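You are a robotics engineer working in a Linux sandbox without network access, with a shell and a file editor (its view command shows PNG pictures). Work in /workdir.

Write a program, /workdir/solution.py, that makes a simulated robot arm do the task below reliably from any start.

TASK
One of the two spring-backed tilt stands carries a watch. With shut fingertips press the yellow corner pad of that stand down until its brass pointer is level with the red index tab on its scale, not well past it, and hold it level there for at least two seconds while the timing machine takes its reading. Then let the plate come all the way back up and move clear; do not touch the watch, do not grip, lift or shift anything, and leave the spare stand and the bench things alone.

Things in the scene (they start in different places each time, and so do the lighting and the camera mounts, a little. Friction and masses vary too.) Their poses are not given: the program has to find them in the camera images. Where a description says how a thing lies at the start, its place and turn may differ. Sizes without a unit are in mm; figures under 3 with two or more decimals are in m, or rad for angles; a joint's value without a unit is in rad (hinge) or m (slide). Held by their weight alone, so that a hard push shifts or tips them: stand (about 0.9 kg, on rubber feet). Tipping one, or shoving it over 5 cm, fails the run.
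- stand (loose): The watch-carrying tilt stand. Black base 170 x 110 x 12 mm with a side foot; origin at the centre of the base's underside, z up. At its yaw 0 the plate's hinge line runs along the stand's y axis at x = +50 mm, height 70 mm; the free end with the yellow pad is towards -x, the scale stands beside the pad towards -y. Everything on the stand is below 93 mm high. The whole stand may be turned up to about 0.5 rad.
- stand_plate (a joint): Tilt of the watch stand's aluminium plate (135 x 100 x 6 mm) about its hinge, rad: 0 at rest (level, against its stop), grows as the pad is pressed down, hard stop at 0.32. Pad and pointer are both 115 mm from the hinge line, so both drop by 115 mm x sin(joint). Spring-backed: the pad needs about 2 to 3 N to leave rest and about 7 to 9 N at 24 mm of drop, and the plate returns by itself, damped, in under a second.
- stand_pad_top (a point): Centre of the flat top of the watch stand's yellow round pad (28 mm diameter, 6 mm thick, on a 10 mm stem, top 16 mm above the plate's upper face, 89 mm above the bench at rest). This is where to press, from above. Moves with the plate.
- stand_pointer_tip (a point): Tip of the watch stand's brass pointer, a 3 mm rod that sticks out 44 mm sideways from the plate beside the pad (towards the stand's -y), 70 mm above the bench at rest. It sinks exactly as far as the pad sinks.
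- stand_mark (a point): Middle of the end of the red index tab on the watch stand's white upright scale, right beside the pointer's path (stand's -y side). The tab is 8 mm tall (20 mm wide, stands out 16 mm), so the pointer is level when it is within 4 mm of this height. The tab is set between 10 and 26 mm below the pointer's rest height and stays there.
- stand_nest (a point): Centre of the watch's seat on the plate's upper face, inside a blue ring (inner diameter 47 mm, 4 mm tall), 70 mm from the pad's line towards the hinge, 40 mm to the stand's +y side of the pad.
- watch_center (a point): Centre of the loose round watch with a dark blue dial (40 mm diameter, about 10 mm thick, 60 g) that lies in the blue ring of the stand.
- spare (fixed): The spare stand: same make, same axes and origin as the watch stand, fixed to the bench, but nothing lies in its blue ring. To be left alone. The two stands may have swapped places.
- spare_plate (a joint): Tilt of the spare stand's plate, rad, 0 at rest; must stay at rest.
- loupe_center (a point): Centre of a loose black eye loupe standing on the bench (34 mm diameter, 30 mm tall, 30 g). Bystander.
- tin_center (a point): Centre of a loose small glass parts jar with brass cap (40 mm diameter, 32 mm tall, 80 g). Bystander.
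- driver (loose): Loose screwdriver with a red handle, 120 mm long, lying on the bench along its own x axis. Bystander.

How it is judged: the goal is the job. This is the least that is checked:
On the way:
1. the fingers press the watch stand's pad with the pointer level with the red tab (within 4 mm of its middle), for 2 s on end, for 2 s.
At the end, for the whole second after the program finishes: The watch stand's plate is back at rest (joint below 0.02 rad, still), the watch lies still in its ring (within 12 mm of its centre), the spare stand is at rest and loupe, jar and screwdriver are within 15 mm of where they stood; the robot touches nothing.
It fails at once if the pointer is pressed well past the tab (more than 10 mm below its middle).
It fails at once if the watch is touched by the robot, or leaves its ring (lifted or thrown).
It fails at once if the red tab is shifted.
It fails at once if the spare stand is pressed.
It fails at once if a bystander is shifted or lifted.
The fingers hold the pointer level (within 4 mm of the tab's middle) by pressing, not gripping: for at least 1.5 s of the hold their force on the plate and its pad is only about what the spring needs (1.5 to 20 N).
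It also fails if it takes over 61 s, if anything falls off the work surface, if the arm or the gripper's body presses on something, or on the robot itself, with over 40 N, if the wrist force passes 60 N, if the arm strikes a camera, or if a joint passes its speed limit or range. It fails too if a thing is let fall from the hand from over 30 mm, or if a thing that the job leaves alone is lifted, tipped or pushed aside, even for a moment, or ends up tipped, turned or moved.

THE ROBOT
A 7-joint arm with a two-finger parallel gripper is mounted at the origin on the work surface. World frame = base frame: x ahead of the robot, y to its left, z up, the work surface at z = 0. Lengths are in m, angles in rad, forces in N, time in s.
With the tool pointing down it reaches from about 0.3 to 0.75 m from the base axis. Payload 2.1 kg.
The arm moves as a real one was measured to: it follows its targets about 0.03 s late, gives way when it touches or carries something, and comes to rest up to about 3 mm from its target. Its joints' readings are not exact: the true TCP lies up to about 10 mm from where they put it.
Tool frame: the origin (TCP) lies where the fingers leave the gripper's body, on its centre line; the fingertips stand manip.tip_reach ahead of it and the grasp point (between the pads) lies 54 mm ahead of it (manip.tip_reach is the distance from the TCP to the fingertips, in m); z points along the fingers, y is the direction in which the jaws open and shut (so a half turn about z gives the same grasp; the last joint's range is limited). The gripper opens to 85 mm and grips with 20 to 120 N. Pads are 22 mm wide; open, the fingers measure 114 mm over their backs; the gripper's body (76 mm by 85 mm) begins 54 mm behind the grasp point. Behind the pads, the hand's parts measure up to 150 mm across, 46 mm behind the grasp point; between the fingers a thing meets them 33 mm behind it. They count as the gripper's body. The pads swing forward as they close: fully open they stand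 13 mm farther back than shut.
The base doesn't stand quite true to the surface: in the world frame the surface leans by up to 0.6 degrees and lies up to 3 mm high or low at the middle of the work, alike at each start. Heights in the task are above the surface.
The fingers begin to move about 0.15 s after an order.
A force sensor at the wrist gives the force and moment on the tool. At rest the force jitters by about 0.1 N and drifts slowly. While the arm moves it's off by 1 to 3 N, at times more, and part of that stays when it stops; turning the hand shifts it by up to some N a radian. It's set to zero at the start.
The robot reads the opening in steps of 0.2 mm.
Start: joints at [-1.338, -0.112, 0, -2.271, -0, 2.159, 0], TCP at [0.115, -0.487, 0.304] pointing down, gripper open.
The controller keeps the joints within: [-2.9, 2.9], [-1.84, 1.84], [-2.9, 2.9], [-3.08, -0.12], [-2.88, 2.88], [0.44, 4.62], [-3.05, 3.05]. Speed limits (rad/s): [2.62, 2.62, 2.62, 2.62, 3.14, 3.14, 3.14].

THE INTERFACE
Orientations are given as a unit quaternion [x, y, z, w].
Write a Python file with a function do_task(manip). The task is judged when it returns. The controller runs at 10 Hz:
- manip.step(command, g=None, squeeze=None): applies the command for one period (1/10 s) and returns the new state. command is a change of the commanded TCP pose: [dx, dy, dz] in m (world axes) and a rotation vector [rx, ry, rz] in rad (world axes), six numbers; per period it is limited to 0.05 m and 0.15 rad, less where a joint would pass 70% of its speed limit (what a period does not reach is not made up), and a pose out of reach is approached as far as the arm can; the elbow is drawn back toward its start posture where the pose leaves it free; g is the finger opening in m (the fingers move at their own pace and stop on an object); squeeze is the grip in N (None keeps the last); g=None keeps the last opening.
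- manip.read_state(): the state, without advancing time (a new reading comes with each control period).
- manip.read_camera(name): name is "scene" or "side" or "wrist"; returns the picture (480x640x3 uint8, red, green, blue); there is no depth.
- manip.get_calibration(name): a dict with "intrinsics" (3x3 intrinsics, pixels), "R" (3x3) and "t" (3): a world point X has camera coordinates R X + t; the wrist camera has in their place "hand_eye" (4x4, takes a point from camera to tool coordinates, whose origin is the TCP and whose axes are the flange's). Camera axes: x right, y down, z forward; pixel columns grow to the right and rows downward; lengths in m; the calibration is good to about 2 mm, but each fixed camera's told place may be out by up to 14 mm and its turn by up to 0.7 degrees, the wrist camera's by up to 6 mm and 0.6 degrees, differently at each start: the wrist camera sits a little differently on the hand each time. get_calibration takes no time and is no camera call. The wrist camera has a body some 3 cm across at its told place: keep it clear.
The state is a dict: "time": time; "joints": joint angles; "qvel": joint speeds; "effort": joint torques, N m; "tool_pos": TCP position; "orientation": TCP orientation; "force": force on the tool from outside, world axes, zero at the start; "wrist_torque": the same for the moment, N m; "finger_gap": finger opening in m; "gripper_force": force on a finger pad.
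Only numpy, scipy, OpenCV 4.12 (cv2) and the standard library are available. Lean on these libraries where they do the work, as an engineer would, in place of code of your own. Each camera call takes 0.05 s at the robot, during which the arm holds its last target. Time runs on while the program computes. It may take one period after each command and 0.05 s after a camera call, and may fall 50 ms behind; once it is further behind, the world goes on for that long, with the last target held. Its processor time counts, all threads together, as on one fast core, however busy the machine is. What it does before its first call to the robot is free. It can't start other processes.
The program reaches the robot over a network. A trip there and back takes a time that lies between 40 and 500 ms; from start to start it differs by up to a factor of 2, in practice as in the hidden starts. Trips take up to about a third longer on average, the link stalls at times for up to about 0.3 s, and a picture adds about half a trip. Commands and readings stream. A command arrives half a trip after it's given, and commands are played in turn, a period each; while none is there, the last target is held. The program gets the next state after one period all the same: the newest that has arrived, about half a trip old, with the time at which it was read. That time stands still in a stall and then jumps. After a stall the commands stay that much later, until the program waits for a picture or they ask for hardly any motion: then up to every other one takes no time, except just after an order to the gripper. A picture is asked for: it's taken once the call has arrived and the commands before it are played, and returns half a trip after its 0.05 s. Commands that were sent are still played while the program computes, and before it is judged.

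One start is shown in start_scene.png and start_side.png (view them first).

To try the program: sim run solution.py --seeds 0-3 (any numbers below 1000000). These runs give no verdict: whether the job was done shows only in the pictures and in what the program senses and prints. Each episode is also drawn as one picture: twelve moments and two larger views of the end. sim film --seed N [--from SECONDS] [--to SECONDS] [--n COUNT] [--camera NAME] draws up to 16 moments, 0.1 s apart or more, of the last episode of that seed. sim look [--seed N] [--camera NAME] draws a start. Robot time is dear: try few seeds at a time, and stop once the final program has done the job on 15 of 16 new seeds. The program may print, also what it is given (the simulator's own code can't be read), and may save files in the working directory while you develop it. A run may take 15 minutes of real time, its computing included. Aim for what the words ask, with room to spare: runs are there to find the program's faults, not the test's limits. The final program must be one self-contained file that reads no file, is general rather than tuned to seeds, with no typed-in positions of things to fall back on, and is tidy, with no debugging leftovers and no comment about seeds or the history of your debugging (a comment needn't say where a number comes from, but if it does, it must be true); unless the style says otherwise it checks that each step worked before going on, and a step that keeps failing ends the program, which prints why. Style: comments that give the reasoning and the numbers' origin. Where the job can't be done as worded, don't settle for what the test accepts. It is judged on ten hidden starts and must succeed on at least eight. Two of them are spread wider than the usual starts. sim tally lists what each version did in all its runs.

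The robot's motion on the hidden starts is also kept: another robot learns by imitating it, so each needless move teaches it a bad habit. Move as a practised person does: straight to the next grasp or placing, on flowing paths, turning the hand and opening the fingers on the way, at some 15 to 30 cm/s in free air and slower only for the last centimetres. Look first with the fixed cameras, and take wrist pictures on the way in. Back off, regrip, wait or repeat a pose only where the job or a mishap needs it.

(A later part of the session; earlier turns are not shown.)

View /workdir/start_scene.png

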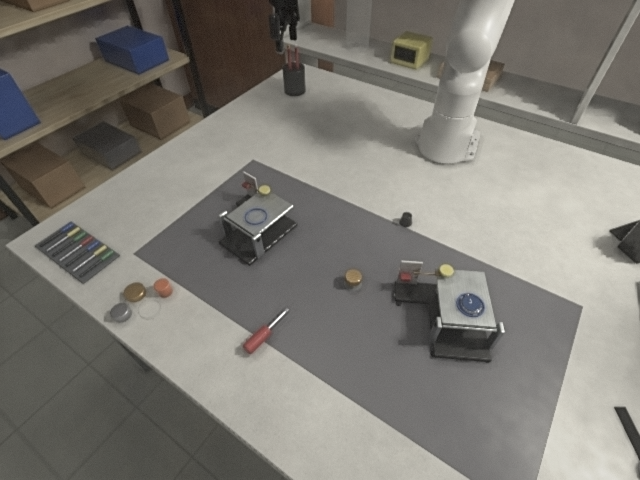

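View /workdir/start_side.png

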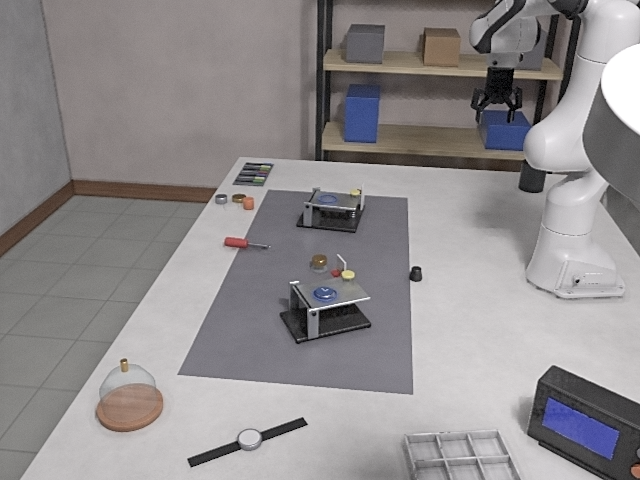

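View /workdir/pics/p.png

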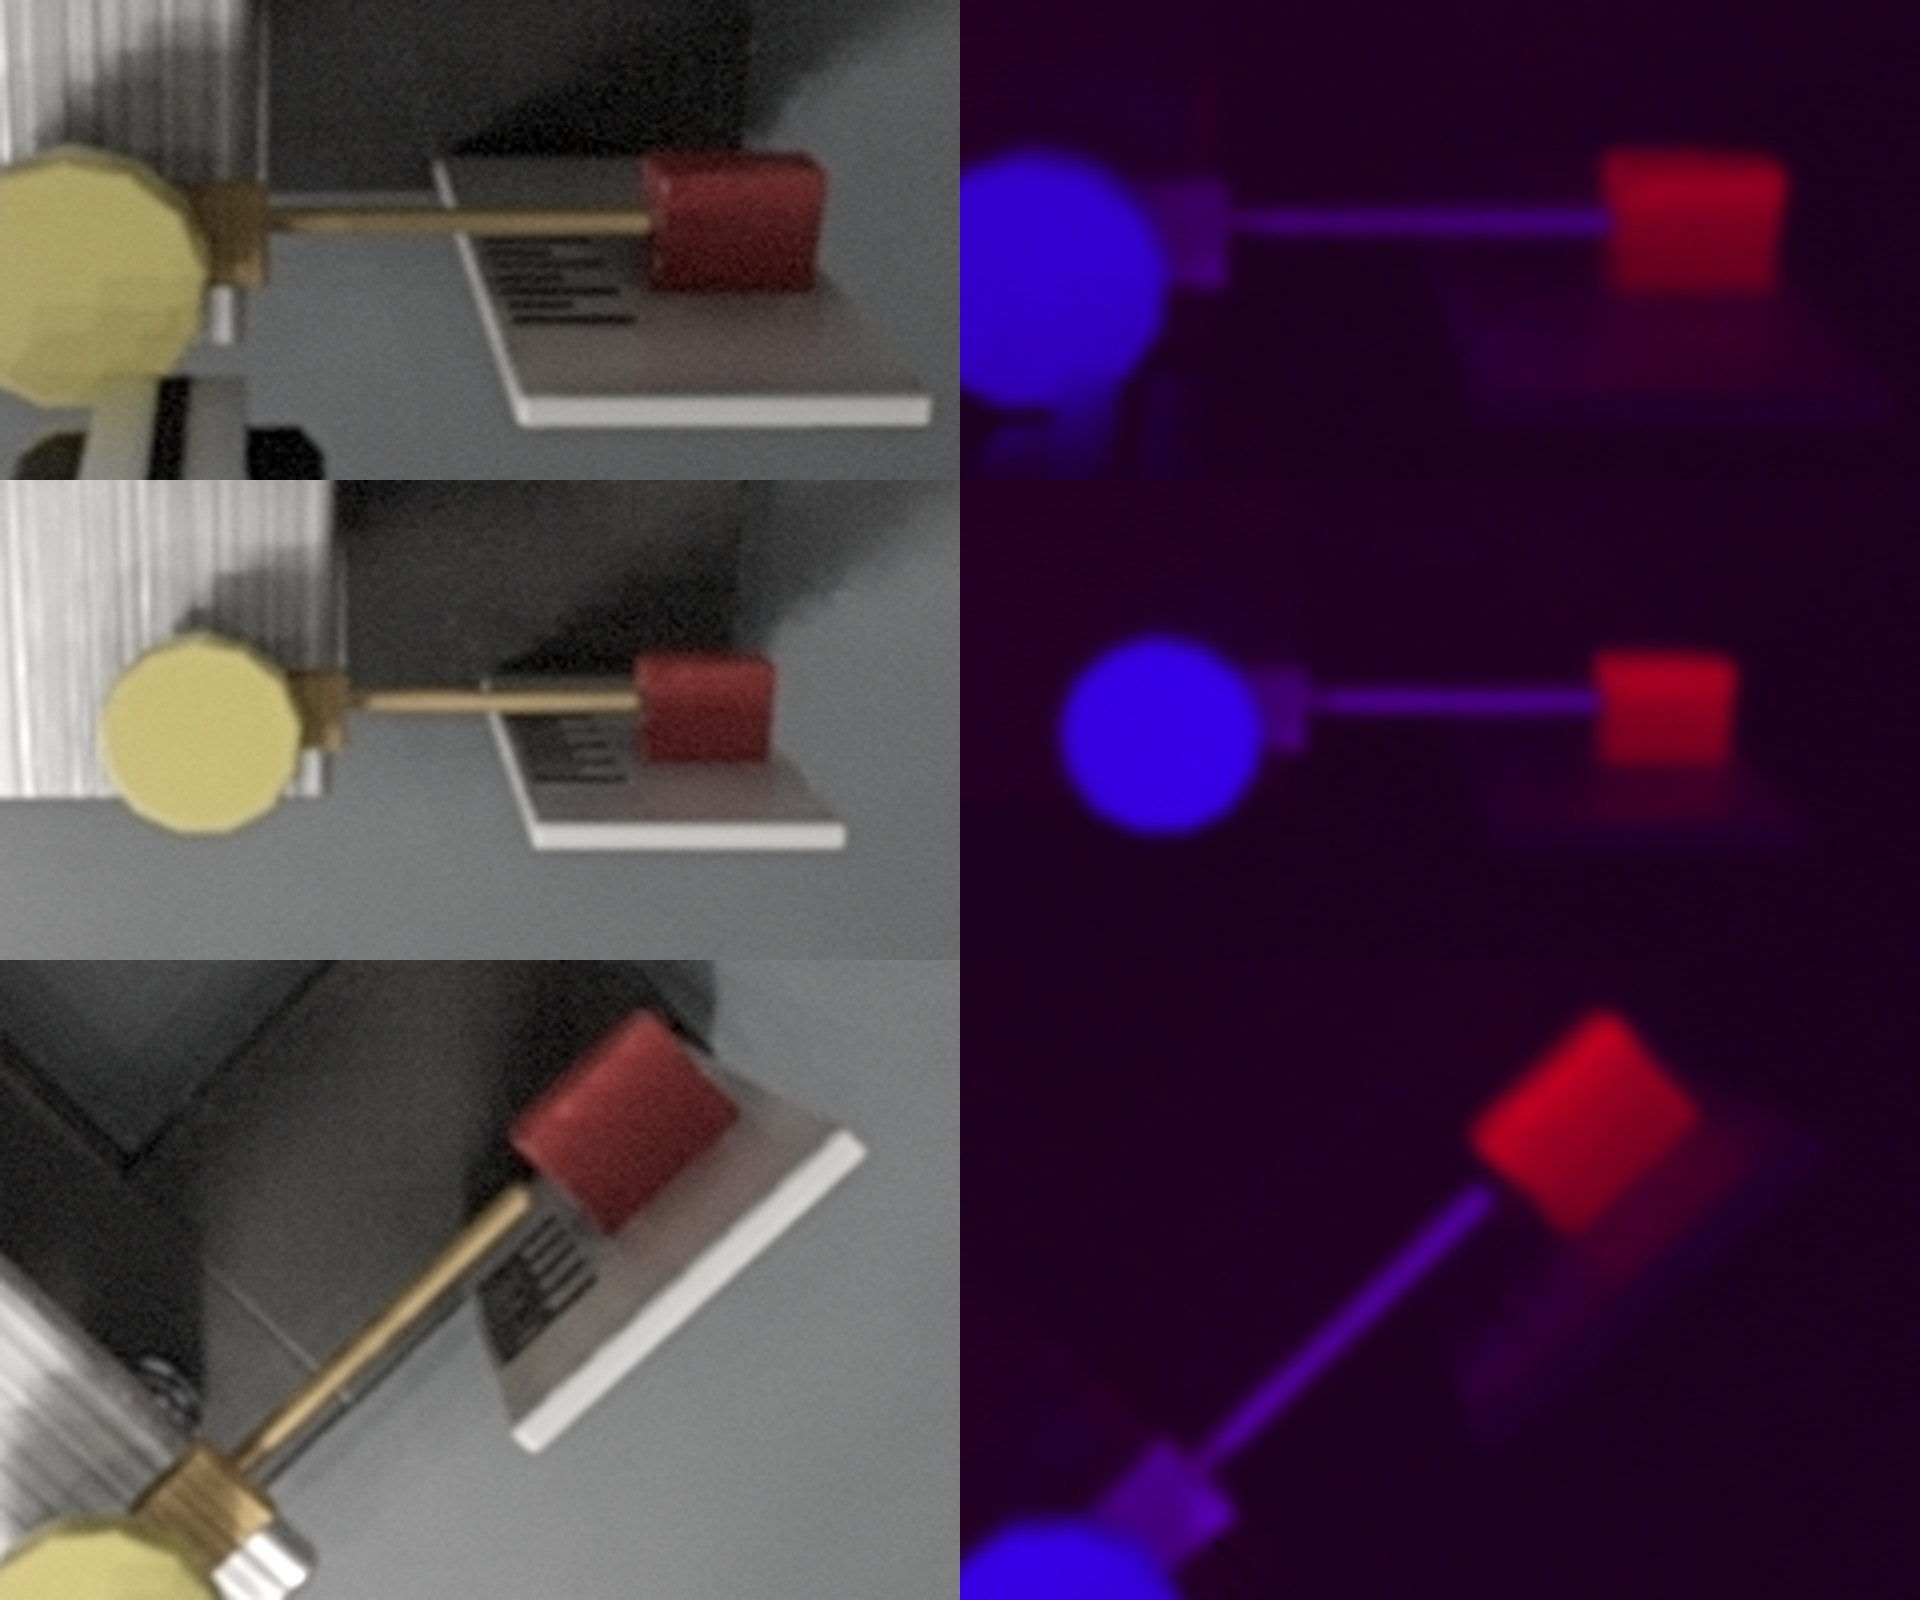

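```bash
cd /workdir; cat > calib.py <<'E'
import pickle,cv2,numpy as np
from scipy.spatial.transform import Rotation as Rot
from scipy.optimize import least_squares
from scipy.ndimage import map_coordinates,gaussian_filter1d
np.set_printoptions(precision=2,suppress=True,linewidth=200)
o,c=pickle.load(open('d/ex1.pkl','rb')); K=c['intrinsics']; HE=c['hand_eye']
def T(r,t): M=np.eye(4); M[:3,:3]=Rot.from_rotvec(r).as_matrix(); M[:3,3]=t; return M
def cyl(x,y,r,z0,z1):
    a=np.linspace(0,2*np.pi,32,endpoint=False); return np.vstack([np.c_[x+r*np.cos(a),y+r*np.sin(a),0*a+z] for z in(z0,z1)])
def box(*b): return np.array(np.meshgrid(b[:2],b[2:4],b[4:])).reshape(3,-1).T
names='padr ringr tx0 tx1 ty0 ty1 tz rodr rody'.split()
g0=np.array([14,26,-11,5,-77,-57,50,1.5,-54.])
def model(g):
    rod=cyl(0,70,g[7],g[8],-20)[:,[0,2,1]]
    return dict(pad=cyl(0,0,g[0],83,89),ring=cyl(70,40,g[1],73,77),tab=box(*g[2:6],g[6]-4,g[6]+4),rod=rod)
views={0:'pad ring rod',1:'pad ring',2:'ring',4:'rod',5:'pad ring tab rod',6:'pad ring tab rod',7:'pad ring tab rod',8:'ring'}
def cam(p,k):
    s=o[k][1]; j=p[21+6*list(views).index(k):][:6]
    W=T(Rot.from_quat(s['orientation']).as_rotvec(),s['tool_pos'])@T(j[:3]/1e3,j[3:]/1e3)@HE@T(p[6:9]/1e3,p[9:12]/1e3)
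    return np.linalg.inv(W)@T(p[:3]/1e3,p[3:6]/1e3)
def proj(C,X): Y=(X/1e3@C[:3,:3].T+C[:3,3])@K.T; return Y[:,:2]/Y[:,2:]
def chan(im):
    r,g,b=cv2.split(im.astype(np.float32)); return dict(pad=g-b,ring=b-r,tab=r-g,rod=g-b)
p=np.r_[0,0,-450,528,320,0,np.zeros(6),g0,np.zeros(6*len(views))]
for it,reach in enumerate((25,25,15,10,6,4,3,3)):
    obs=[]; M=model(p[12:21])
    for k,parts in views.items():
        ch=chan(o[k][0])
        for n in parts.split():
            if it<2 and n in('rod','tab'): continue
            uv=proj(cam(p,k),M[n]); h=cv2.convexHull(uv.astype(np.float32),returnPoints=False).ravel()
            I,J,W,N,Q=[],[],[],[],[]
            for i,j in zip(h,np.roll(h,-1)):
                e=uv[j]-uv[i]; L=np.linalg.norm(e); nn=np.array([e[1],-e[0]])/L
                if L<1.5: continue
                m=max(1,int(L/4))
                for t in (np.arange(m)+.5)/m:
                    s=np.arange(-reach,reach+.01,.25); q=uv[i]+t*e+s[:,None]*nn
                    d=-gaussian_filter1d(map_coordinates(ch[n],q.T[::-1],order=1,mode='nearest'),3,order=1)*4
                    a=d.argmax()
                    if d[a]>4 and 0<a<len(s)-1: I+=[i];J+=[j];W+=[t];N+=[nn];Q+=[q[a]]
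            if I: obs.append((k,n,np.array(I),np.array(J),np.array(W)[:,None],np.array(N),np.array(Q)))
    def res(p,split=False):
        M=model(p[12:21]); r=[]
        for k,n,I,J,W,N,Q in obs:
            uv=proj(cam(p,k),M[n]); r.append(((uv[I]*(1-W)+uv[J]*W-Q)*N).sum(1)/.4)
        if split: return r
        return np.r_[np.concatenate(r),p[:2]/10,p[6:9]/8,p[9:12]/4,(p[12:21]-g0)/(10 if it>2 else .1),p[21:]/np.tile([1,1,1,.5,.5,.5],len(views))]
    S=least_squares(res,p,loss='soft_l1'); p=S.x
    print(p[:12],p[12:21])
print(names,np.sqrt(np.diag(np.linalg.inv(S.jac.T@S.jac)))[:21]); print(p[21:].reshape(-1,6))
for ob,r in zip(obs,res(p,1)): print(ob[:2],len(r),np.median(abs(r))*.4,np.median(r)*.4)
ims=[]
for k in (5,6,7,4):
    im=cv2.resize(o[k][0][...,::-1],None,fx=2,fy=2)
    for X in model(p[12:21]).values(): cv2.polylines(im,[(cv2.convexHull(proj(cam(p,k),X).astype(np.float32))*2+.5).round().astype(int)],1,(0,255,0))
    ims.append(im[:700,:1000])
cv2.imwrite('pics/p.png',np.vstack([np.hstack(ims[:2]),np.hstack(ims[2:])]))
E
python calib.py
```

View /workdir/pics/p.png

```text
[ -23.47    9.44 -526.22  536.59  312.88    6.92  -57.95   21.57   50.72   -2.87  -17.91   -1.19] [ 12.91  25.2  -11.     5.   -77.   -57.    50.     1.5  -54.  ]
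[ -15.01   -4.38 -499.03  535.91  315.01    9.63   -8.1    16.27   23.35   -3.32   -7.05   -1.16] [ 12.88  25.83 -11.     5.   -77.   -57.    50.     1.5  -54.  ]
[ -13.35   -2.07 -493.37  535.37  315.58   10.51   -5.42    9.65   17.77   -2.51   -6.14   -1.07] [ 13.    25.91 -12.12   2.85 -82.47 -57.13  57.43   1.46 -54.  ]
[  -9.3    -0.05 -491.5   534.97  315.89   10.96  -10.15   10.23   15.73   -2.62   -6.7    -1.12] [ 13.04  25.91 -12.61   2.26 -85.03 -63.71  56.33   1.45 -51.94]
[  -9.26   -0.36 -491.91  535.    315.89   11.03   -9.82    9.58   16.55   -2.43   -6.62   -1.11] [ 13.05  25.91 -12.28   2.5  -84.81 -65.32  57.17   1.45 -54.55]
[  -8.48   -0.64 -492.28  535.01  315.94   11.03  -10.15    9.57   16.63   -2.43   -6.66   -1.09] [ 13.06  25.91 -12.11   2.65 -84.73 -65.39  57.73   1.43 -55.75]
[  -7.95   -0.3  -491.5   535.    315.97   11.08   -9.86    8.68   15.89   -2.27   -6.61   -1.1 ] [ 13.06  25.91 -12.19   2.54 -84.73 -65.35  57.45   1.43 -55.68]
[  -8.39   -0.73 -492.4   535.02  315.92   11.02   -9.91    9.43   16.91   -2.39   -6.61   -1.11] [ 13.07  25.9  -12.2    2.56 -84.76 -65.34  57.46   1.44 -53.34]
['padr', 'ringr', 'tx0', 'tx1', 'ty0', 'ty1', 'tz', 'rodr', 'rody'] [ 2.33  1.98  9.74  0.37  0.36  4.42  2.06  3.4   9.29  0.96  1.4   4.2   0.03  0.02  0.18  0.15  0.21  0.17  0.49  0.02 10.03]
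[[ 0.03 -0.5   1.01 -0.19 -0.92  0.58]
 [ 0.62 -0.28 -2.71 -0.66  0.26 -1.28]
 [-0.2   0.32  0.03  0.08  0.49  1.82]
 [-0.25 -0.13 -0.91  0.19  0.43 -0.06]
 [ 0.08 -0.05  1.11  0.15 -0.27  0.07]
 [-0.63 -0.16 -0.06  0.22 -0.38 -0.68]
 [ 1.97  0.43  0.39 -1.21 -0.19  1.02]
 [-0.45  0.52 -0.11  0.56  0.34 -1.07]]
(0, 'pad') 34 0.48857937994169354 -0.47229380525114845
(0, 'ring') 66 0.2486559014260606 -0.24735623251841884
(0, 'rod') 24 0.4786688486677888 -0.4786688486677888
(1, 'pad') 33 0.464659356178184 -0.15673264430507738
(1, 'ring') 87 0.2508919529794048 -0.0006928193954025004
(2, 'ring') 66 0.2782238909564515 -0.024472709309169338
(4, 'rod') 38 0.21637411989297908 0.011121628935320538
(5, 'pad') 22 0.7753675547976736 0.7753675547976736
(5, 'ring') 80 0.25857683912267787 0.010595182189730701
(5, 'tab') 39 0.41366259946633105 -0.03595401921437391
(5, 'rod') 40 0.24994409870479362 0.24909861236723674
(6, 'pad') 32 0.622630021592093 0.26178169683202396
(6, 'ring') 98 0.25583943102393486 0.007679748704040587
(6, 'tab') 29 0.2732461589174147 0.0709813524815689
(6, 'rod') 36 0.26684307022082926 0.26684307022082926
(7, 'pad') 34 0.2507474600059101 0.011745890490058107
(7, 'ring') 66 0.2498667893390823 -0.00617336287409374
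(7, 'tab') 26 0.47203116486051694 0.14659599495639625
(7, 'rod') 28 0.24194353334953345 -0.24194353334953345
(8, 'ring') 65 0.2558137513466511 0.0455500002784634
```

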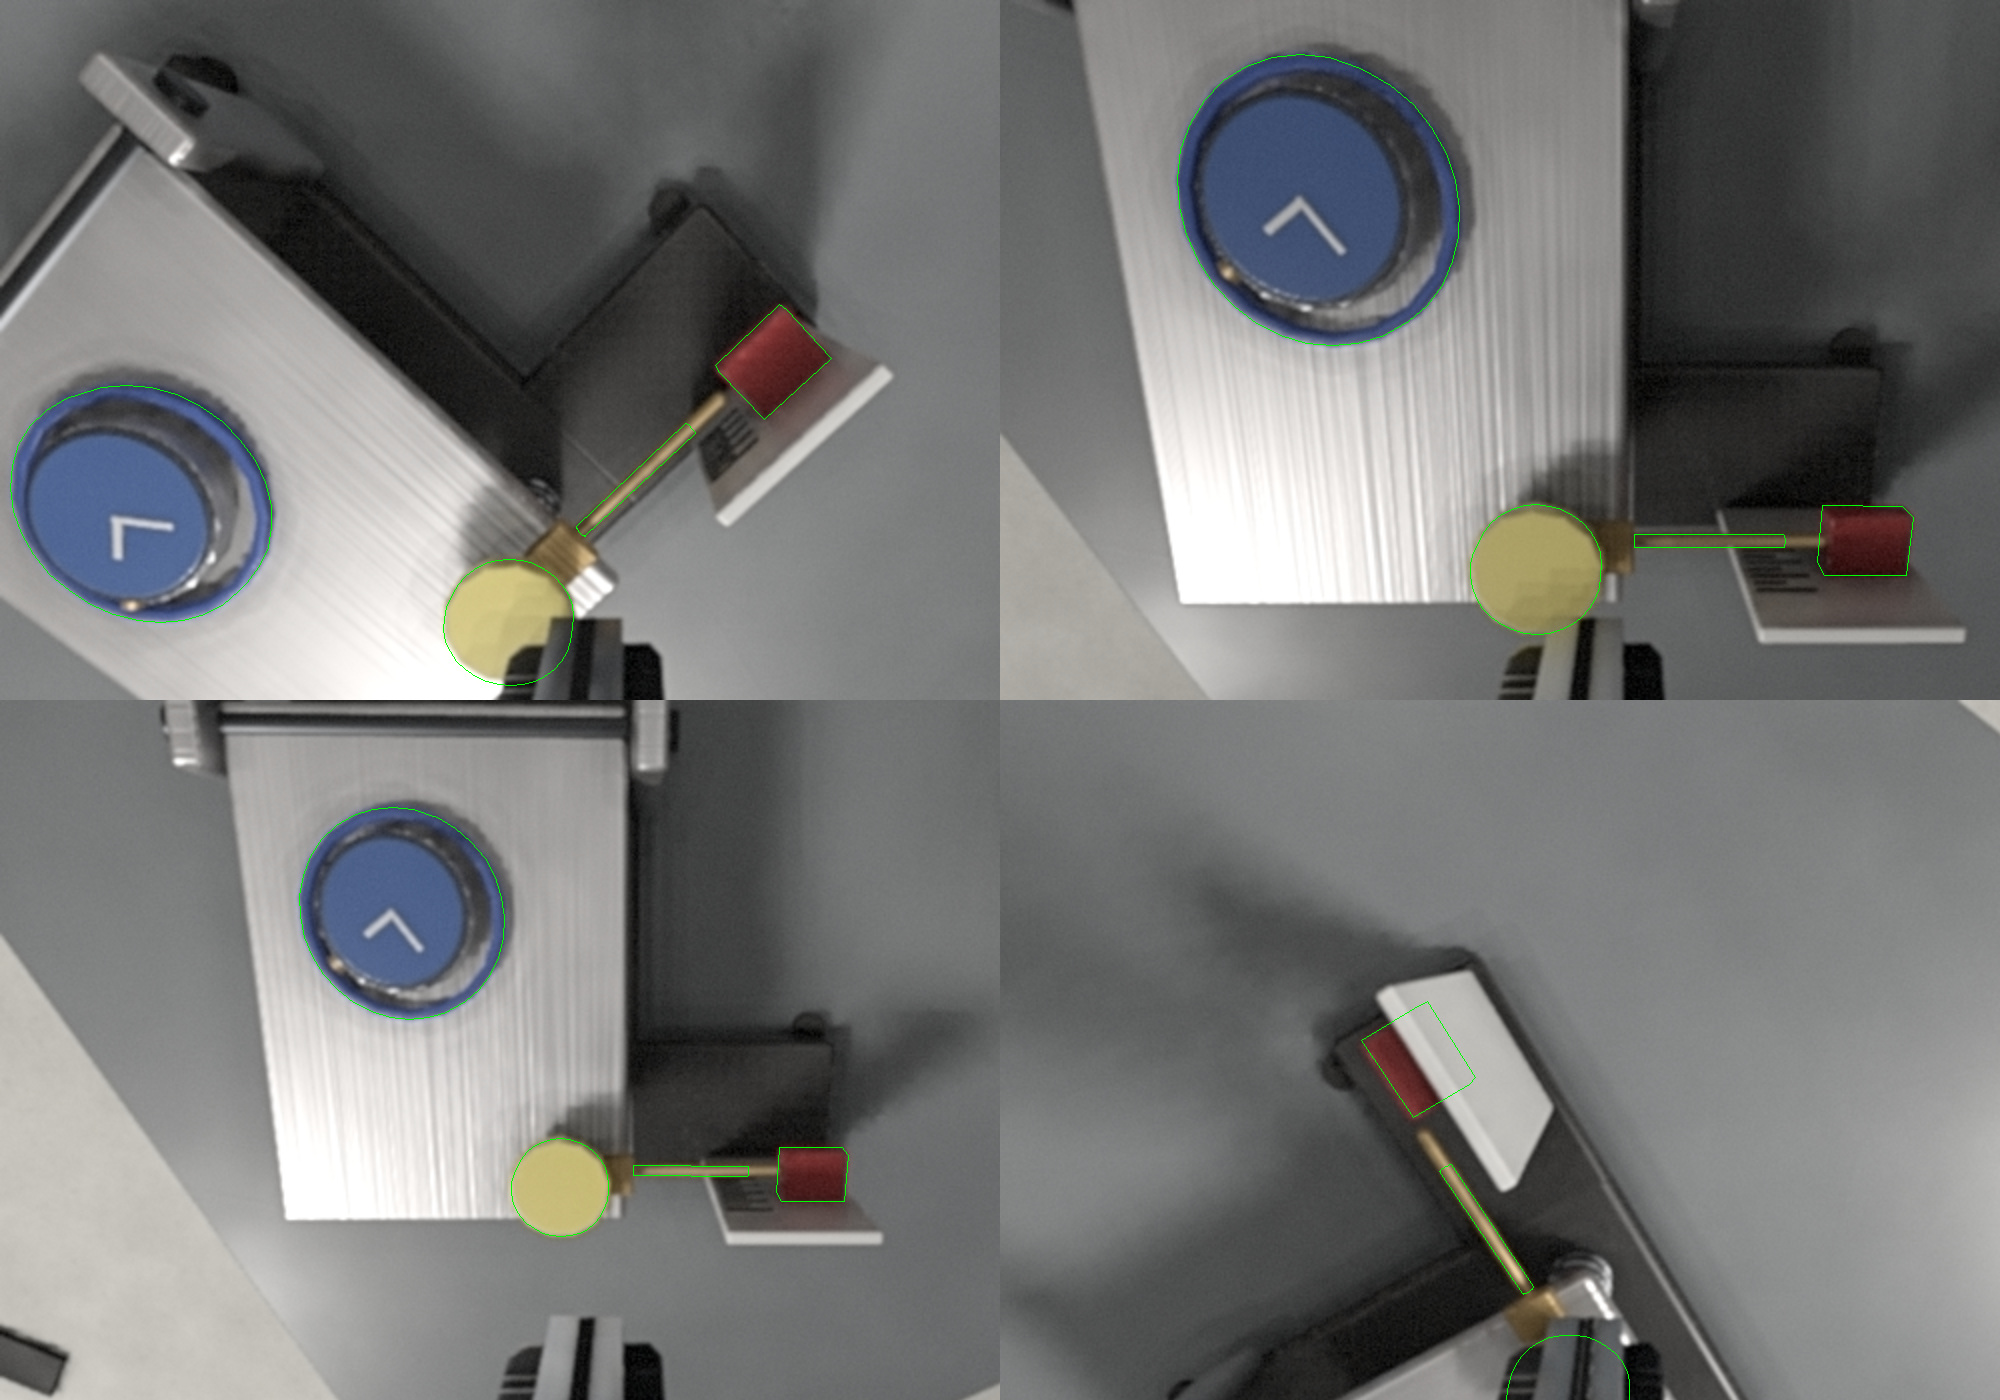

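```bash
cd /workdir; cat > solution.py <<'E'
"""Press the watch stand's pad until its pointer is level with the red tab, hold, let go.

1. A fixed camera finds the stands and tells which ring holds the watch.
2. The hand flies above that pad, shutting its fingers and turning its camera to the hinge
   side: from the other sides the scale or the fingers hide the tab.
3. A model of the stand fitted to one wrist picture gives the pad's place and the tab's depth.
4. The fingers press to just short of that depth. From there pointer and tab are compared
   within one picture, so the errors of the joints and of the camera's mount drop out.
5. After the hold the hand rises, and a last picture checks that the plate came back.

Stand frame used here: the task's axes, with the origin on the bench below the resting pad.
Lengths are in m and angles in rad; sizes are the task's unless a comment says otherwise.
"""
from dataclasses import dataclass

import cv2
import numpy as np
from scipy.ndimage import gaussian_filter1d, map_coordinates
from scipy.optimize import least_squares
from scipy.spatial.transform import Rotation

# ---- The stand
LEVER = 0.115                          # from the hinge to pad and pointer
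HINGE = np.array([LEVER, 0.0, 0.070])
PAD_TOP = 0.089
NEST = np.array([0.070, 0.040])
DROP_RANGE = (0.010, 0.026)            # the tab's middle below the resting pointer
# Outlines as the wrist camera sees them, measured by a joint fit to several views.
PAD_RADIUS = 0.0131
RING_RADIUS = 0.0259
TAB_X = (-0.0122, 0.0026)
TAB_Y = (-0.0848, -0.0653)
POINTER_Y = (-0.058, -0.030)           # the stretch of the rod clear of fingers and tab

# ---- The job
LOOK_HEIGHT = 0.085     # fingertips over the pad: pad and ring stay in view if 25 mm off
SLOW_HEIGHT = 0.012     # slow from here down: twice the wrist camera's 6 mm mounting error
SHORT = 0.002           # so that a 6 mm error ends 4 mm past the tab, where 10 mm would fail
LEVEL = 0.0015          # accepted as level; the rest of the 4 mm is left for measuring error
HOLD_TIME = 2.5         # the 2 s asked for, plus a stall of the link (0.3 s), rounded up
MAX_FORCE = 16.0        # the spring needs about 10 N at most and the sensor is off by up to 3 N
FINGER_HALF_WIDTH = 0.011

# ---- Motion
PERIOD = 0.1
TRAVEL_SPEED, NEAR_SPEED, PRESS_SPEED = 0.28, 0.16, 0.035   # m/s
ACCELERATION = 0.5      # m/s^2: full speed in about half a second
TURN_SPEED = 1.4        # rad/s, under the controller's 0.15 rad a period
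WRIST_LIMIT = 2.75      # last joint: 3.05 less a margin for what the elbow's posture adds
MIN_RADIUS = 0.40       # paths bow out to this distance from the base (reach begins at 0.3)

CELL = 0.002            # grid of the plan views
UP = np.array([0.0, 0.0, 1.0])


class Failure(Exception):
    """A step did not work; the text says why."""


# ---------------------------------------------------------------- pictures

@dataclass
class View:
    """A picture with its camera: a world point X is seen at K (R X + t)."""
    image: np.ndarray
    K: np.ndarray
    R: np.ndarray
    t: np.ndarray

    def project(self, points):
        pixels = (points @ self.R.T + self.t) @ self.K.T
        return pixels[:, :2] / pixels[:, 2:]

    def plan(self, channel, height, corner, size):
        """The channel redrawn from above, true to scale for things at this height."""
        origin = self.R @ [*corner, height] + self.t
        homography = self.K @ np.c_[self.R[:, :2] * CELL, origin]
        return cv2.warpPerspective(channel, homography, tuple(int(s / CELL) for s in size),
                                   flags=cv2.INTER_LINEAR | cv2.WARP_INVERSE_MAP)


def take_view(manip, name):
    """Take a picture. The arm is at rest by then, so the newest state gives its pose."""
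    image = manip.read_camera(name).astype(np.float32)
    calibration = manip.get_calibration(name)
    K = np.asarray(calibration["intrinsics"])
    if name != "wrist":
        return View(image, K, np.asarray(calibration["R"]), np.asarray(calibration["t"]))
    state = manip.read_state()
    hand_eye = np.asarray(calibration["hand_eye"])
    tool = Rotation.from_quat(state["orientation"]).as_matrix()
    R = (tool @ hand_eye[:3, :3]).T
    return View(image, K, R, -R @ (state["tool_pos"] + tool @ hand_eye[:3, 3]))


# ---------------------------------------------------------------- finding the stands

@dataclass
class Sighting:
    """A stand, roughly: its pad's x and y, its yaw, and how blue the ring's inside is."""
    pad: np.ndarray
    yaw: float
    fill: float

    @property
    def has_watch(self):
        # Inside over rim: measured below 0.35 for empty rings and above 1.2 with the dial.
        return self.fill > 0.7


def band_mean(plan, inner, outer):
    """Around every cell, the mean over a circular band."""
    n = int(outer / CELL) + 1
    radius = np.hypot(*np.mgrid[-n:n + 1, -n:n + 1]) * CELL
    kernel = ((radius >= inner) & (radius <= outer)).astype(np.float32)
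    return cv2.filter2D(plan, -1, kernel / kernel.sum())


def find_stands(view, corner, size):
    """The stands within a rectangle of the bench, the likeliest to hold the watch first.

    A stand is a blue ring with a yellow disc at the right distance and bearing. Colours are
    taken as shares of the brightness and against their surroundings, as the light varies.
    """
    r, g, b = cv2.split(view.image)
    brightness = r + g + b + 30         # the offset keeps black from amplifying noise
    blue = view.plan((b - (r + g) / 2) / brightness, 0.077, corner, size)   # the ring's top
    yellow = view.plan((np.minimum(r, g) - b) / brightness, PAD_TOP, corner, size)
    surround = band_mean(blue, 0.036, 0.044)
    ring = band_mean(blue, 0.021, 0.028) - surround
    dial = band_mean(blue, 0.0, 0.014) - surround
    disc = band_mean(yellow, 0.0, 0.012) - band_mean(yellow, 0.020, 0.028)

    rows, cols = np.indices(disc.shape, np.float32)
    found = []
    for _ in range(6):                  # two rings, and room for blue clutter
        _, ring_score, _, (u, v) = cv2.minMaxLoc(ring)
        if ring_score < 0.012:          # real rings measured 0.029 or more
            break
        cv2.circle(ring, (u, v), int(0.07 / CELL), 0, -1)
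        dx, dy = (u - cols) * CELL, (v - rows) * CELL
        yaw = np.arctan2(dy, dx) - np.arctan2(NEST[1], NEST[0])
        # Twice the stated yaw of 0.5 is allowed for.
        fits = (abs(np.hypot(dx, dy) - np.hypot(*NEST)) < 0.012) & (abs(yaw) < 1.0)
        _, pad_score, _, (i, j) = cv2.minMaxLoc(disc * fits)
        if pad_score > 0.036:           # real pads measured 0.046 or more, clutter up to 0.033
            found.append(Sighting(np.add(corner, [i * CELL, j * CELL]), float(yaw[j, i]),
                                  float(dial[v, u] / ring_score)))
    return sorted(found, key=lambda sighting: -sighting.fill)


def survey(manip):
    """Stands to try, best first, from the part of the bench that the arm can reach.

    The scene camera looks down into the rings. The side camera sees the far ring too flat
    to tell what is in it, so it is only asked when the scene camera finds no watch.
    """
    found = []
    for name in ("scene", "side"):
        found += find_stands(take_view(manip, name), (0.20, -0.58), (0.66, 1.16))
        if any(sighting.has_watch for sighting in found):
            return [sighting for sighting in found if sighting.has_watch]
    raise Failure("neither fixed camera shows a stand with a watch")


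# ---------------------------------------------------------------- measuring the stand

def cylinder(centre, radius, ends):
    """Corners of an upright cylinder."""
    angle = np.linspace(0, 2 * np.pi, 32, endpoint=False)
    circle = np.add(centre, radius * np.c_[np.cos(angle), np.sin(angle)])
    return np.vstack([np.c_[circle, np.full(len(circle), end)] for end in ends])


# Corners of the coloured parts with the plate at rest and the tab at the pointer's height.
PARTS = {
    "pad": cylinder((0, 0), PAD_RADIUS, (PAD_TOP - 0.006, PAD_TOP)),
    "ring": cylinder(NEST, RING_RADIUS, (0.073, 0.077)),
    "pointer": cylinder((0, HINGE[2]), 0.0015, POINTER_Y)[:, [0, 2, 1]],
    "tab": np.array([(x, y, HINGE[2] + z) for x in TAB_X for y in TAB_Y
                     for z in (-0.004, 0.004)]),
}
# Each part stands out from grey in the difference of two colour channels (0 is red).
CONTRAST = {"pad": (1, 2), "ring": (2, 0), "pointer": (1, 2), "tab": (0, 1)}


@dataclass
class Stand:
    """A stand's pose, and how far its pointer (sink) and tab (drop) lie below rest height."""
    origin: np.ndarray
    angles: np.ndarray      # roll, pitch, yaw
    sink: float
    drop: float

    def vector(self):
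        return np.r_[self.origin, self.angles, self.sink, self.drop]

    @staticmethod
    def from_vector(x):
        return Stand(x[:3], x[3:6], x[6], x[7])

    def corners(self, names):
        """World corners of the named parts."""
        turn = Rotation.from_euler("xyz", self.angles).as_matrix()
        tilt = cv2.Rodrigues(np.array([0.0, -np.arcsin(self.sink / LEVER), 0.0]))[0]
        local = {name: PARTS[name] - self.drop * UP if name == "tab"
                 else (PARTS[name] - HINGE) @ tilt.T + HINGE for name in names}
        return {name: points @ turn.T + self.origin for name, points in local.items()}

    def fingertip(self, sink):
        """Where level fingertips must be for this sink: their hinge-side edge is what bears."""
        tilt = np.arcsin(sink / LEVER)
        height = (HINGE[2] - sink + (PAD_TOP - HINGE[2]) * np.cos(tilt)
                  + FINGER_HALF_WIDTH * np.tan(tilt))
        return self.origin + Rotation.from_euler("xyz", self.angles).apply(height * UP)


def trace_outline(channel, pixels, reach):
    """Search across a convex part's predicted outline for where its colour ends.

    Returns, for each edge point found, its weights on the corners, the outward normal and
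    the pixel; and the number of points that were looked for.
    """
    first = cv2.convexHull(pixels.astype(np.float32), returnPoints=False).ravel()
    weights, normals = [], []
    for i, j in zip(first, np.roll(first, -1)):
        side = pixels[j] - pixels[i]
        length = np.hypot(*side)
        count = int(length / 4 + 0.6)   # a point per 4 px, none on the pointer's cut ends
        for share in (np.arange(count) + 0.5) / max(count, 1):
            weights.append(np.bincount([i, j], [1 - share, share], len(pixels)))
            normals.append([side[1] / length, -side[0] / length])
    weights, normals = np.array(weights), np.array(normals)
    offsets = np.arange(-reach, reach + 0.1, 0.2)
    probes = (weights @ pixels)[:, None] + offsets[:, None] * normals[:, None]
    profile = map_coordinates(channel, [probes[..., 1], probes[..., 0]], order=1, mode="nearest")
    fall = -gaussian_filter1d(profile, 5, order=1, mode="nearest") / 0.2    # levels per pixel
    best = fall.argmax(axis=1)
    index = np.arange(len(best))
    # Noise in a channel difference gives slopes of well under 2 levels per pixel.
    seen = (fall[index, best] > 2) & (best > 0) & (best < len(offsets) - 1)
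    return weights[seen], normals[seen], probes[index, best][seen], len(best)


def fit_stand(view, guess, spread, names):
    """Fit the parts' outlines to a wrist picture; spread is the guess's standard deviation.

    Raises Failure unless at least half of every outline then lies on an edge of its colour.
    """
    channels = {name: view.image[..., CONTRAST[name][0]] - view.image[..., CONTRAST[name][1]]
                for name in names}

    def stand_at(z):
        return Stand.from_vector(guess.vector() + z * spread)

    def misses(z):
        corners = stand_at(z).corners(names)
        return {name: ((weights @ view.project(corners[name]) - found) * normals).sum(axis=1)
                for name, (weights, normals, found, _) in edges.items()}

    def residuals(z):                   # edges are good to about half a pixel
        return np.concatenate([miss / 0.5 for miss in misses(z).values()] + [z])

    z = np.zeros(len(spread))
    for reach in (16, 8, 4, 4):         # px; the first covers about 8 mm of error in the guess
        edges = {name: trace_outline(channels[name], view.project(corners), reach)
                 for name, corners in stand_at(z).corners(names).items()}
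        z = least_squares(residuals, z, loss="soft_l1", max_nfev=10, ftol=1e-3).x
    for name, miss in misses(z).items():
        if np.sum(abs(miss) < 1.5) < edges[name][3] / 2:
            raise Failure(f"the wrist camera cannot make out the {name}")
    return stand_at(z)


def spread_of(place, lean, yaw, sink, drop):
    return np.array([place, place, place, lean, lean, yaw, sink, drop])


def measure_resting(view, sighting):
    """The stand near this sighting, or None if the wrist camera sees no watch on it."""
    near = [other for other in find_stands(view, sighting.pad - 0.16, (0.36, 0.36))
            if np.linalg.norm(other.pad - sighting.pad) < 0.08]
    if not near:
        raise Failure("the wrist camera finds no stand below the hand")
    if not near[0].has_watch:
        return None
    guess = Stand(np.r_[near[0].pad, 0.0], np.r_[0.0, 0.0, near[0].yaw], 0.0, np.mean(DROP_RANGE))
    # The bench and the camera's mount each lean by up to 0.6 degrees (0.01).
    stand = fit_stand(view, guess, spread_of(0.015, 0.01, 0.1, 1e-5, 0.01), tuple(PARTS))
    if not DROP_RANGE[0] - 0.004 < stand.drop < DROP_RANGE[1] + 0.004:
        raise Failure(f"the tab seems {stand.drop * 1000:.0f} mm deep, which cannot be")
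    return stand


def measure_tilted(view, stand, sink):
    """The stand again, its plate expected at this sink. The fingers may hide the pad."""
    guess = Stand(stand.origin, stand.angles, sink, stand.drop)
    # Over so short a move the joints' errors hardly change, so the pose is held tightly.
    now = fit_stand(view, guess, spread_of(0.002, 0.004, 0.004, 0.008, 0.003),
                    ("ring", "pointer", "tab"))
    if abs(now.drop - stand.drop) > 0.004:
        raise Failure("the pictures disagree about the tab's height")
    return now


def retry(action, tries=3):
    """Repeat a measurement that fails, as it may on a shaken or noisy picture."""
    for _ in range(tries - 1):
        try:
            return action()
        except Failure:
            pass
    return action()


# ---------------------------------------------------------------- moving

def tip_position(manip):
    state = manip.read_state()
    return state["tool_pos"] + Rotation.from_quat(state["orientation"]).apply(manip.tip_reach * UP)


def curve(*controls):
    """A dense Bezier curve (de Casteljau's construction)."""
    share = np.linspace(0, 1, 200)[:, None]
    while len(controls) > 1:
        controls = [a * (1 - share) + b * share for a, b in zip(controls, controls[1:])]
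    return controls[0]


def follow(manip, path, speed, turn=0.0, rest_force=None):
    """Run along a dense path from rest to rest, turning evenly about the vertical.

    speed is a limit for each point or for all. With rest_force given, the move is given up
    when the force departs from it by more than the spring can account for.
    """
    distance = np.r_[0.0, np.cumsum(np.linalg.norm(np.diff(path, axis=0), axis=1))]
    limit = np.minimum(np.ones(len(path)) * speed, TURN_SPEED * distance[-1] / max(abs(turn), 1e-6))
    limit[[0, -1]] = 0.0
    # The fastest speeds from which every limit, ahead or behind, is within the acceleration.
    gaps = abs(distance[:, None] - distance)
    speeds = np.sqrt((limit ** 2 + 2 * ACCELERATION * gaps).min(axis=1))
    times = np.r_[0.0, np.cumsum(2 * np.diff(distance) / (speeds[1:] + speeds[:-1]))]
    ticks = np.linspace(0, times[-1], int(np.ceil(times[-1] / PERIOD)) + 1)
    poses = np.c_[path, np.zeros((len(path), 2)), turn * distance / distance[-1]]
    poses = np.column_stack([np.interp(ticks, times, column) for column in poses.T])
    # The closing zero lets the arm, which follows 0.03 s late, arrive before any picture.
    for command in [*np.diff(poses, axis=0), np.zeros(6)]:
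        state = manip.step(command, g=0.0, squeeze=20)
        if rest_force is not None and np.linalg.norm(state["force"] - rest_force) > MAX_FORCE:
            raise Failure("the fingers meet more force than the spring can give")


def fly_above(manip, sighting):
    """Go to the looking pose, the camera as near the hinge side as the last joint allows."""
    state = manip.read_state()
    start, goal = tip_position(manip), np.r_[sighting.pad, PAD_TOP + LOOK_HEIGHT]
    # The camera sits on the tool's -x side, so tool x should point along the stand's -x. With
    # the tool down, last joint = bearing from the base - tool yaw.
    bearing = np.arctan2(goal[1], goal[0])
    wrist = (bearing - sighting.yaw) % (2 * np.pi) - np.pi
    wrist = np.clip(wrist, -WRIST_LIMIT, WRIST_LIMIT)
    turn = (bearing - wrist) - (np.arctan2(start[1], start[0]) - state["joints"][6])

    # Keep the height for the first half, and bow outward if the chord passes close to the base.
    middle = np.r_[(start[:2] + goal[:2]) / 2, max(start[2], goal[2])]
    middle[:2] *= max(1.0, 2 * MIN_RADIUS / np.hypot(*middle[:2]) - 1)
    follow(manip, curve(start, middle, goal), TRAVEL_SPEED, turn)


def press(manip, stand, sink, rest_force):
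    """Swing in over the pad and carry straight on down, slowly, to this sink."""
    start, slow = tip_position(manip), stand.fingertip(0.0) + SLOW_HEIGHT * UP
    approach = curve(start, np.r_[slow[:2], (start[2] + slow[2]) / 2], slow)
    stroke = curve(slow, stand.fingertip(sink))[1:]
    speed = np.r_[np.full(len(approach), NEAR_SPEED), np.full(len(stroke), PRESS_SPEED)]
    follow(manip, np.vstack([approach, stroke]), speed, rest_force=rest_force)


def rise(manip, pad_height):
    """Go straight up, gently while the plate follows, so that it does not jolt the watch."""
    start = tip_position(manip)
    path = curve(start, np.r_[start[:2], pad_height + LOOK_HEIGHT])
    follow(manip, path, np.where(path[:, 2] < pad_height + 0.005, 1.5 * PRESS_SPEED, NEAR_SPEED))


# ---------------------------------------------------------------- the job

def reach_watch_stand(manip):
    """Bring the hand above the watch stand's pad and measure the stand from there."""
    for sighting in survey(manip):
        fly_above(manip, sighting)
        stand = retry(lambda: measure_resting(take_view(manip, "wrist"), sighting))
        if stand is not None:
            if manip.read_state()["finger_gap"] > 0.004:
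                raise Failure("the fingers did not shut")
            return stand
    raise Failure("seen from close by, no stand carries a watch")


def hold_level(manip, stand, sink, rest_force):
    """Trim the depth until the pointer is level, and watch it stay so for the whole hold."""
    level_since, trims = None, 0
    while True:
        now = retry(lambda: measure_tilted(take_view(manip, "wrist"), stand, sink))
        state = manip.read_state()
        error, sink = now.drop - now.sink, now.sink
        # Once the hold has begun a wider band applies, so that noise does not restart it.
        if abs(error) < (LEVEL if level_since is None else LEVEL + 0.001):
            level_since = state["time"] if level_since is None else level_since
            if state["time"] - level_since >= HOLD_TIME:
                return error
            manip.step(np.zeros(6))
            continue
        level_since, trims = None, trims + 1
        if trims > 6:
            raise Failure(f"the pointer stays {error * 1000:+.1f} mm from level")
        # No trim exceeds 6 mm, so one bad reading cannot carry the pointer 10 mm past the tab.
        change = np.clip(error, -0.006, 0.006)
        start = tip_position(manip)
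        goal = start + stand.fingertip(sink + change) - stand.fingertip(sink)
        follow(manip, curve(start, goal), PRESS_SPEED, rest_force=rest_force)
        sink += change


def check_released(manip, stand):
    view = take_view(manip, "wrist")
    # 0.02 rad at the hinge counts as rest.
    if measure_tilted(view, stand, 0.0).sink > 0.02 * LEVER:
        raise Failure("the plate has not come back up")
    if not any(sighting.has_watch
               for sighting in find_stands(view, stand.origin[:2] - 0.16, (0.36, 0.36))):
        raise Failure("the watch is no longer in its ring")


def do_task(manip):
    try:
        stand = reach_watch_stand(manip)
        rest_force = np.array(manip.read_state()["force"])
        sink = min(stand.drop, DROP_RANGE[1]) - SHORT
        try:
            press(manip, stand, sink, rest_force)
            error = hold_level(manip, stand, sink, rest_force)
        finally:                        # whatever happened, let the plate up and move clear
            rise(manip, stand.fingertip(0.0)[2])
        retry(lambda: check_released(manip, stand))
        print(f"Done: tab {stand.drop * 1000:.1f} mm deep, "
              f"pointer held {error * 1000:+.1f} mm above its middle.")
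    except Failure as failure:
        print(f"Stopped: {failure}.")
E
cat > devtail.py <<'E'

import pickle as _pk, time as _tm
_do=do_task; _fit=fit_stand; _log={'views':[],'states':[],'cmds':[]}
def fit_stand(view,guess,spread,names):
    t=_tm.process_time()
    try: s=_fit(view,guess,spread,names)
    except Failure as e:
        print('FAILFIT',e); _log['views'].append((view.image.astype(np.uint8),view.K,view.R,view.t,guess.vector(),None,spread,names)); raise
    st=_M.read_state(); v=s.vector()*1e3
    print(f"t={st['time']:.1f} o={v[:3].round(1)} a={v[3:6].round(0)} sink={v[6]:.1f} drop={v[7]:.1f} err={v[7]-v[6]:.1f} tip-model={((tip_position(_M)-s.fingertip(s.sink))*1e3).round(1)} F={np.round(st['force'],1)} q7={st['joints'][6]:.2f} cpu={_tm.process_time()-t:.2f}")
    _log['views'].append((view.image.astype(np.uint8),view.K,view.R,view.t,guess.vector(),s.vector(),spread,names)); return s
class _P:
    def __init__(s,m): s.m=m
    def __getattr__(s,n): return getattr(s.m,n)
    def step(s,c,**k):
        r=s.m.step(c,**k); _log['states'].append(r); _log['cmds'].append(np.array(c)); return r
    def read_camera(s,n):
        im=s.m.read_camera(n)
        if n!='wrist': _log[n]=(im,s.m.get_calibration(n))
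        return im
def do_task(m):
    global _M; _M=_P(m); np.set_printoptions(suppress=True)
    try: _do(_M)
    finally:
        tag='%06d'%(int(_log['scene'][0].sum())%1000000); print('log',tag); _pk.dump(_log,open(f'/workdir/d/run{tag}.pkl','wb'))
E
cat > t0.py <<'E'
from solution import *
import pickle,time
np.set_printoptions(precision=1,suppress=True,linewidth=200)
o,c=pickle.load(open('d/ex1.pkl','rb'))
class M:
    def __init__(s,k): s.k=k
    def read_camera(s,n): return o[s.k][0]
    def get_calibration(s,n): return c
    def read_state(s): return o[s.k][1]
for k in (7,6,5):
    t=time.time(); v=take_view(M(k),'wrist'); s=measure_resting(v,Sighting(np.array([.518,.314]),-.47,1)); print(s.vector()*1e3,time.time()-t)
    for sk in (0,.008): print('  ',measure_tilted(v,s,sk).vector()*1e3)
E
python t0.py
```

```text
[ 531.9  319.6   12.2   11.9  -22.2 -481.1    0.    12.2] 0.1839008331298828
   [ 531.9  319.7   12.4   13.9  -21.4 -481.     0.2   12.3]
   [ 531.9  319.7   12.4   13.9  -21.2 -481.     0.3   12.3]
Traceback (most recent call last):
  File "/workdir/t0.py", line 11, in <module>
    t=time.time(); v=take_view(M(k),'wrist'); s=measure_resting(v,Sighting(np.array([.518,.314]),-.47,1)); print(s.vector()*1e3,time.time()-t)
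                                                ~~~~~~~~~~~~~~~^^^^^^^^^^^^^^^^^^^^^^^^^^^^^^^^^^^^^^^^^^
  File "/workdir/solution.py", line 289, in measure_resting
    stand = fit_stand(view, guess, spread_of(0.015, 0.01, 0.1, 1e-5, 0.01), tuple(PARTS))
  File "/workdir/solution.py", line 271, in fit_stand
    raise Failure(f"the wrist camera cannot make out the {name}")
solution.Failure: the wrist camera cannot make out the ring
```

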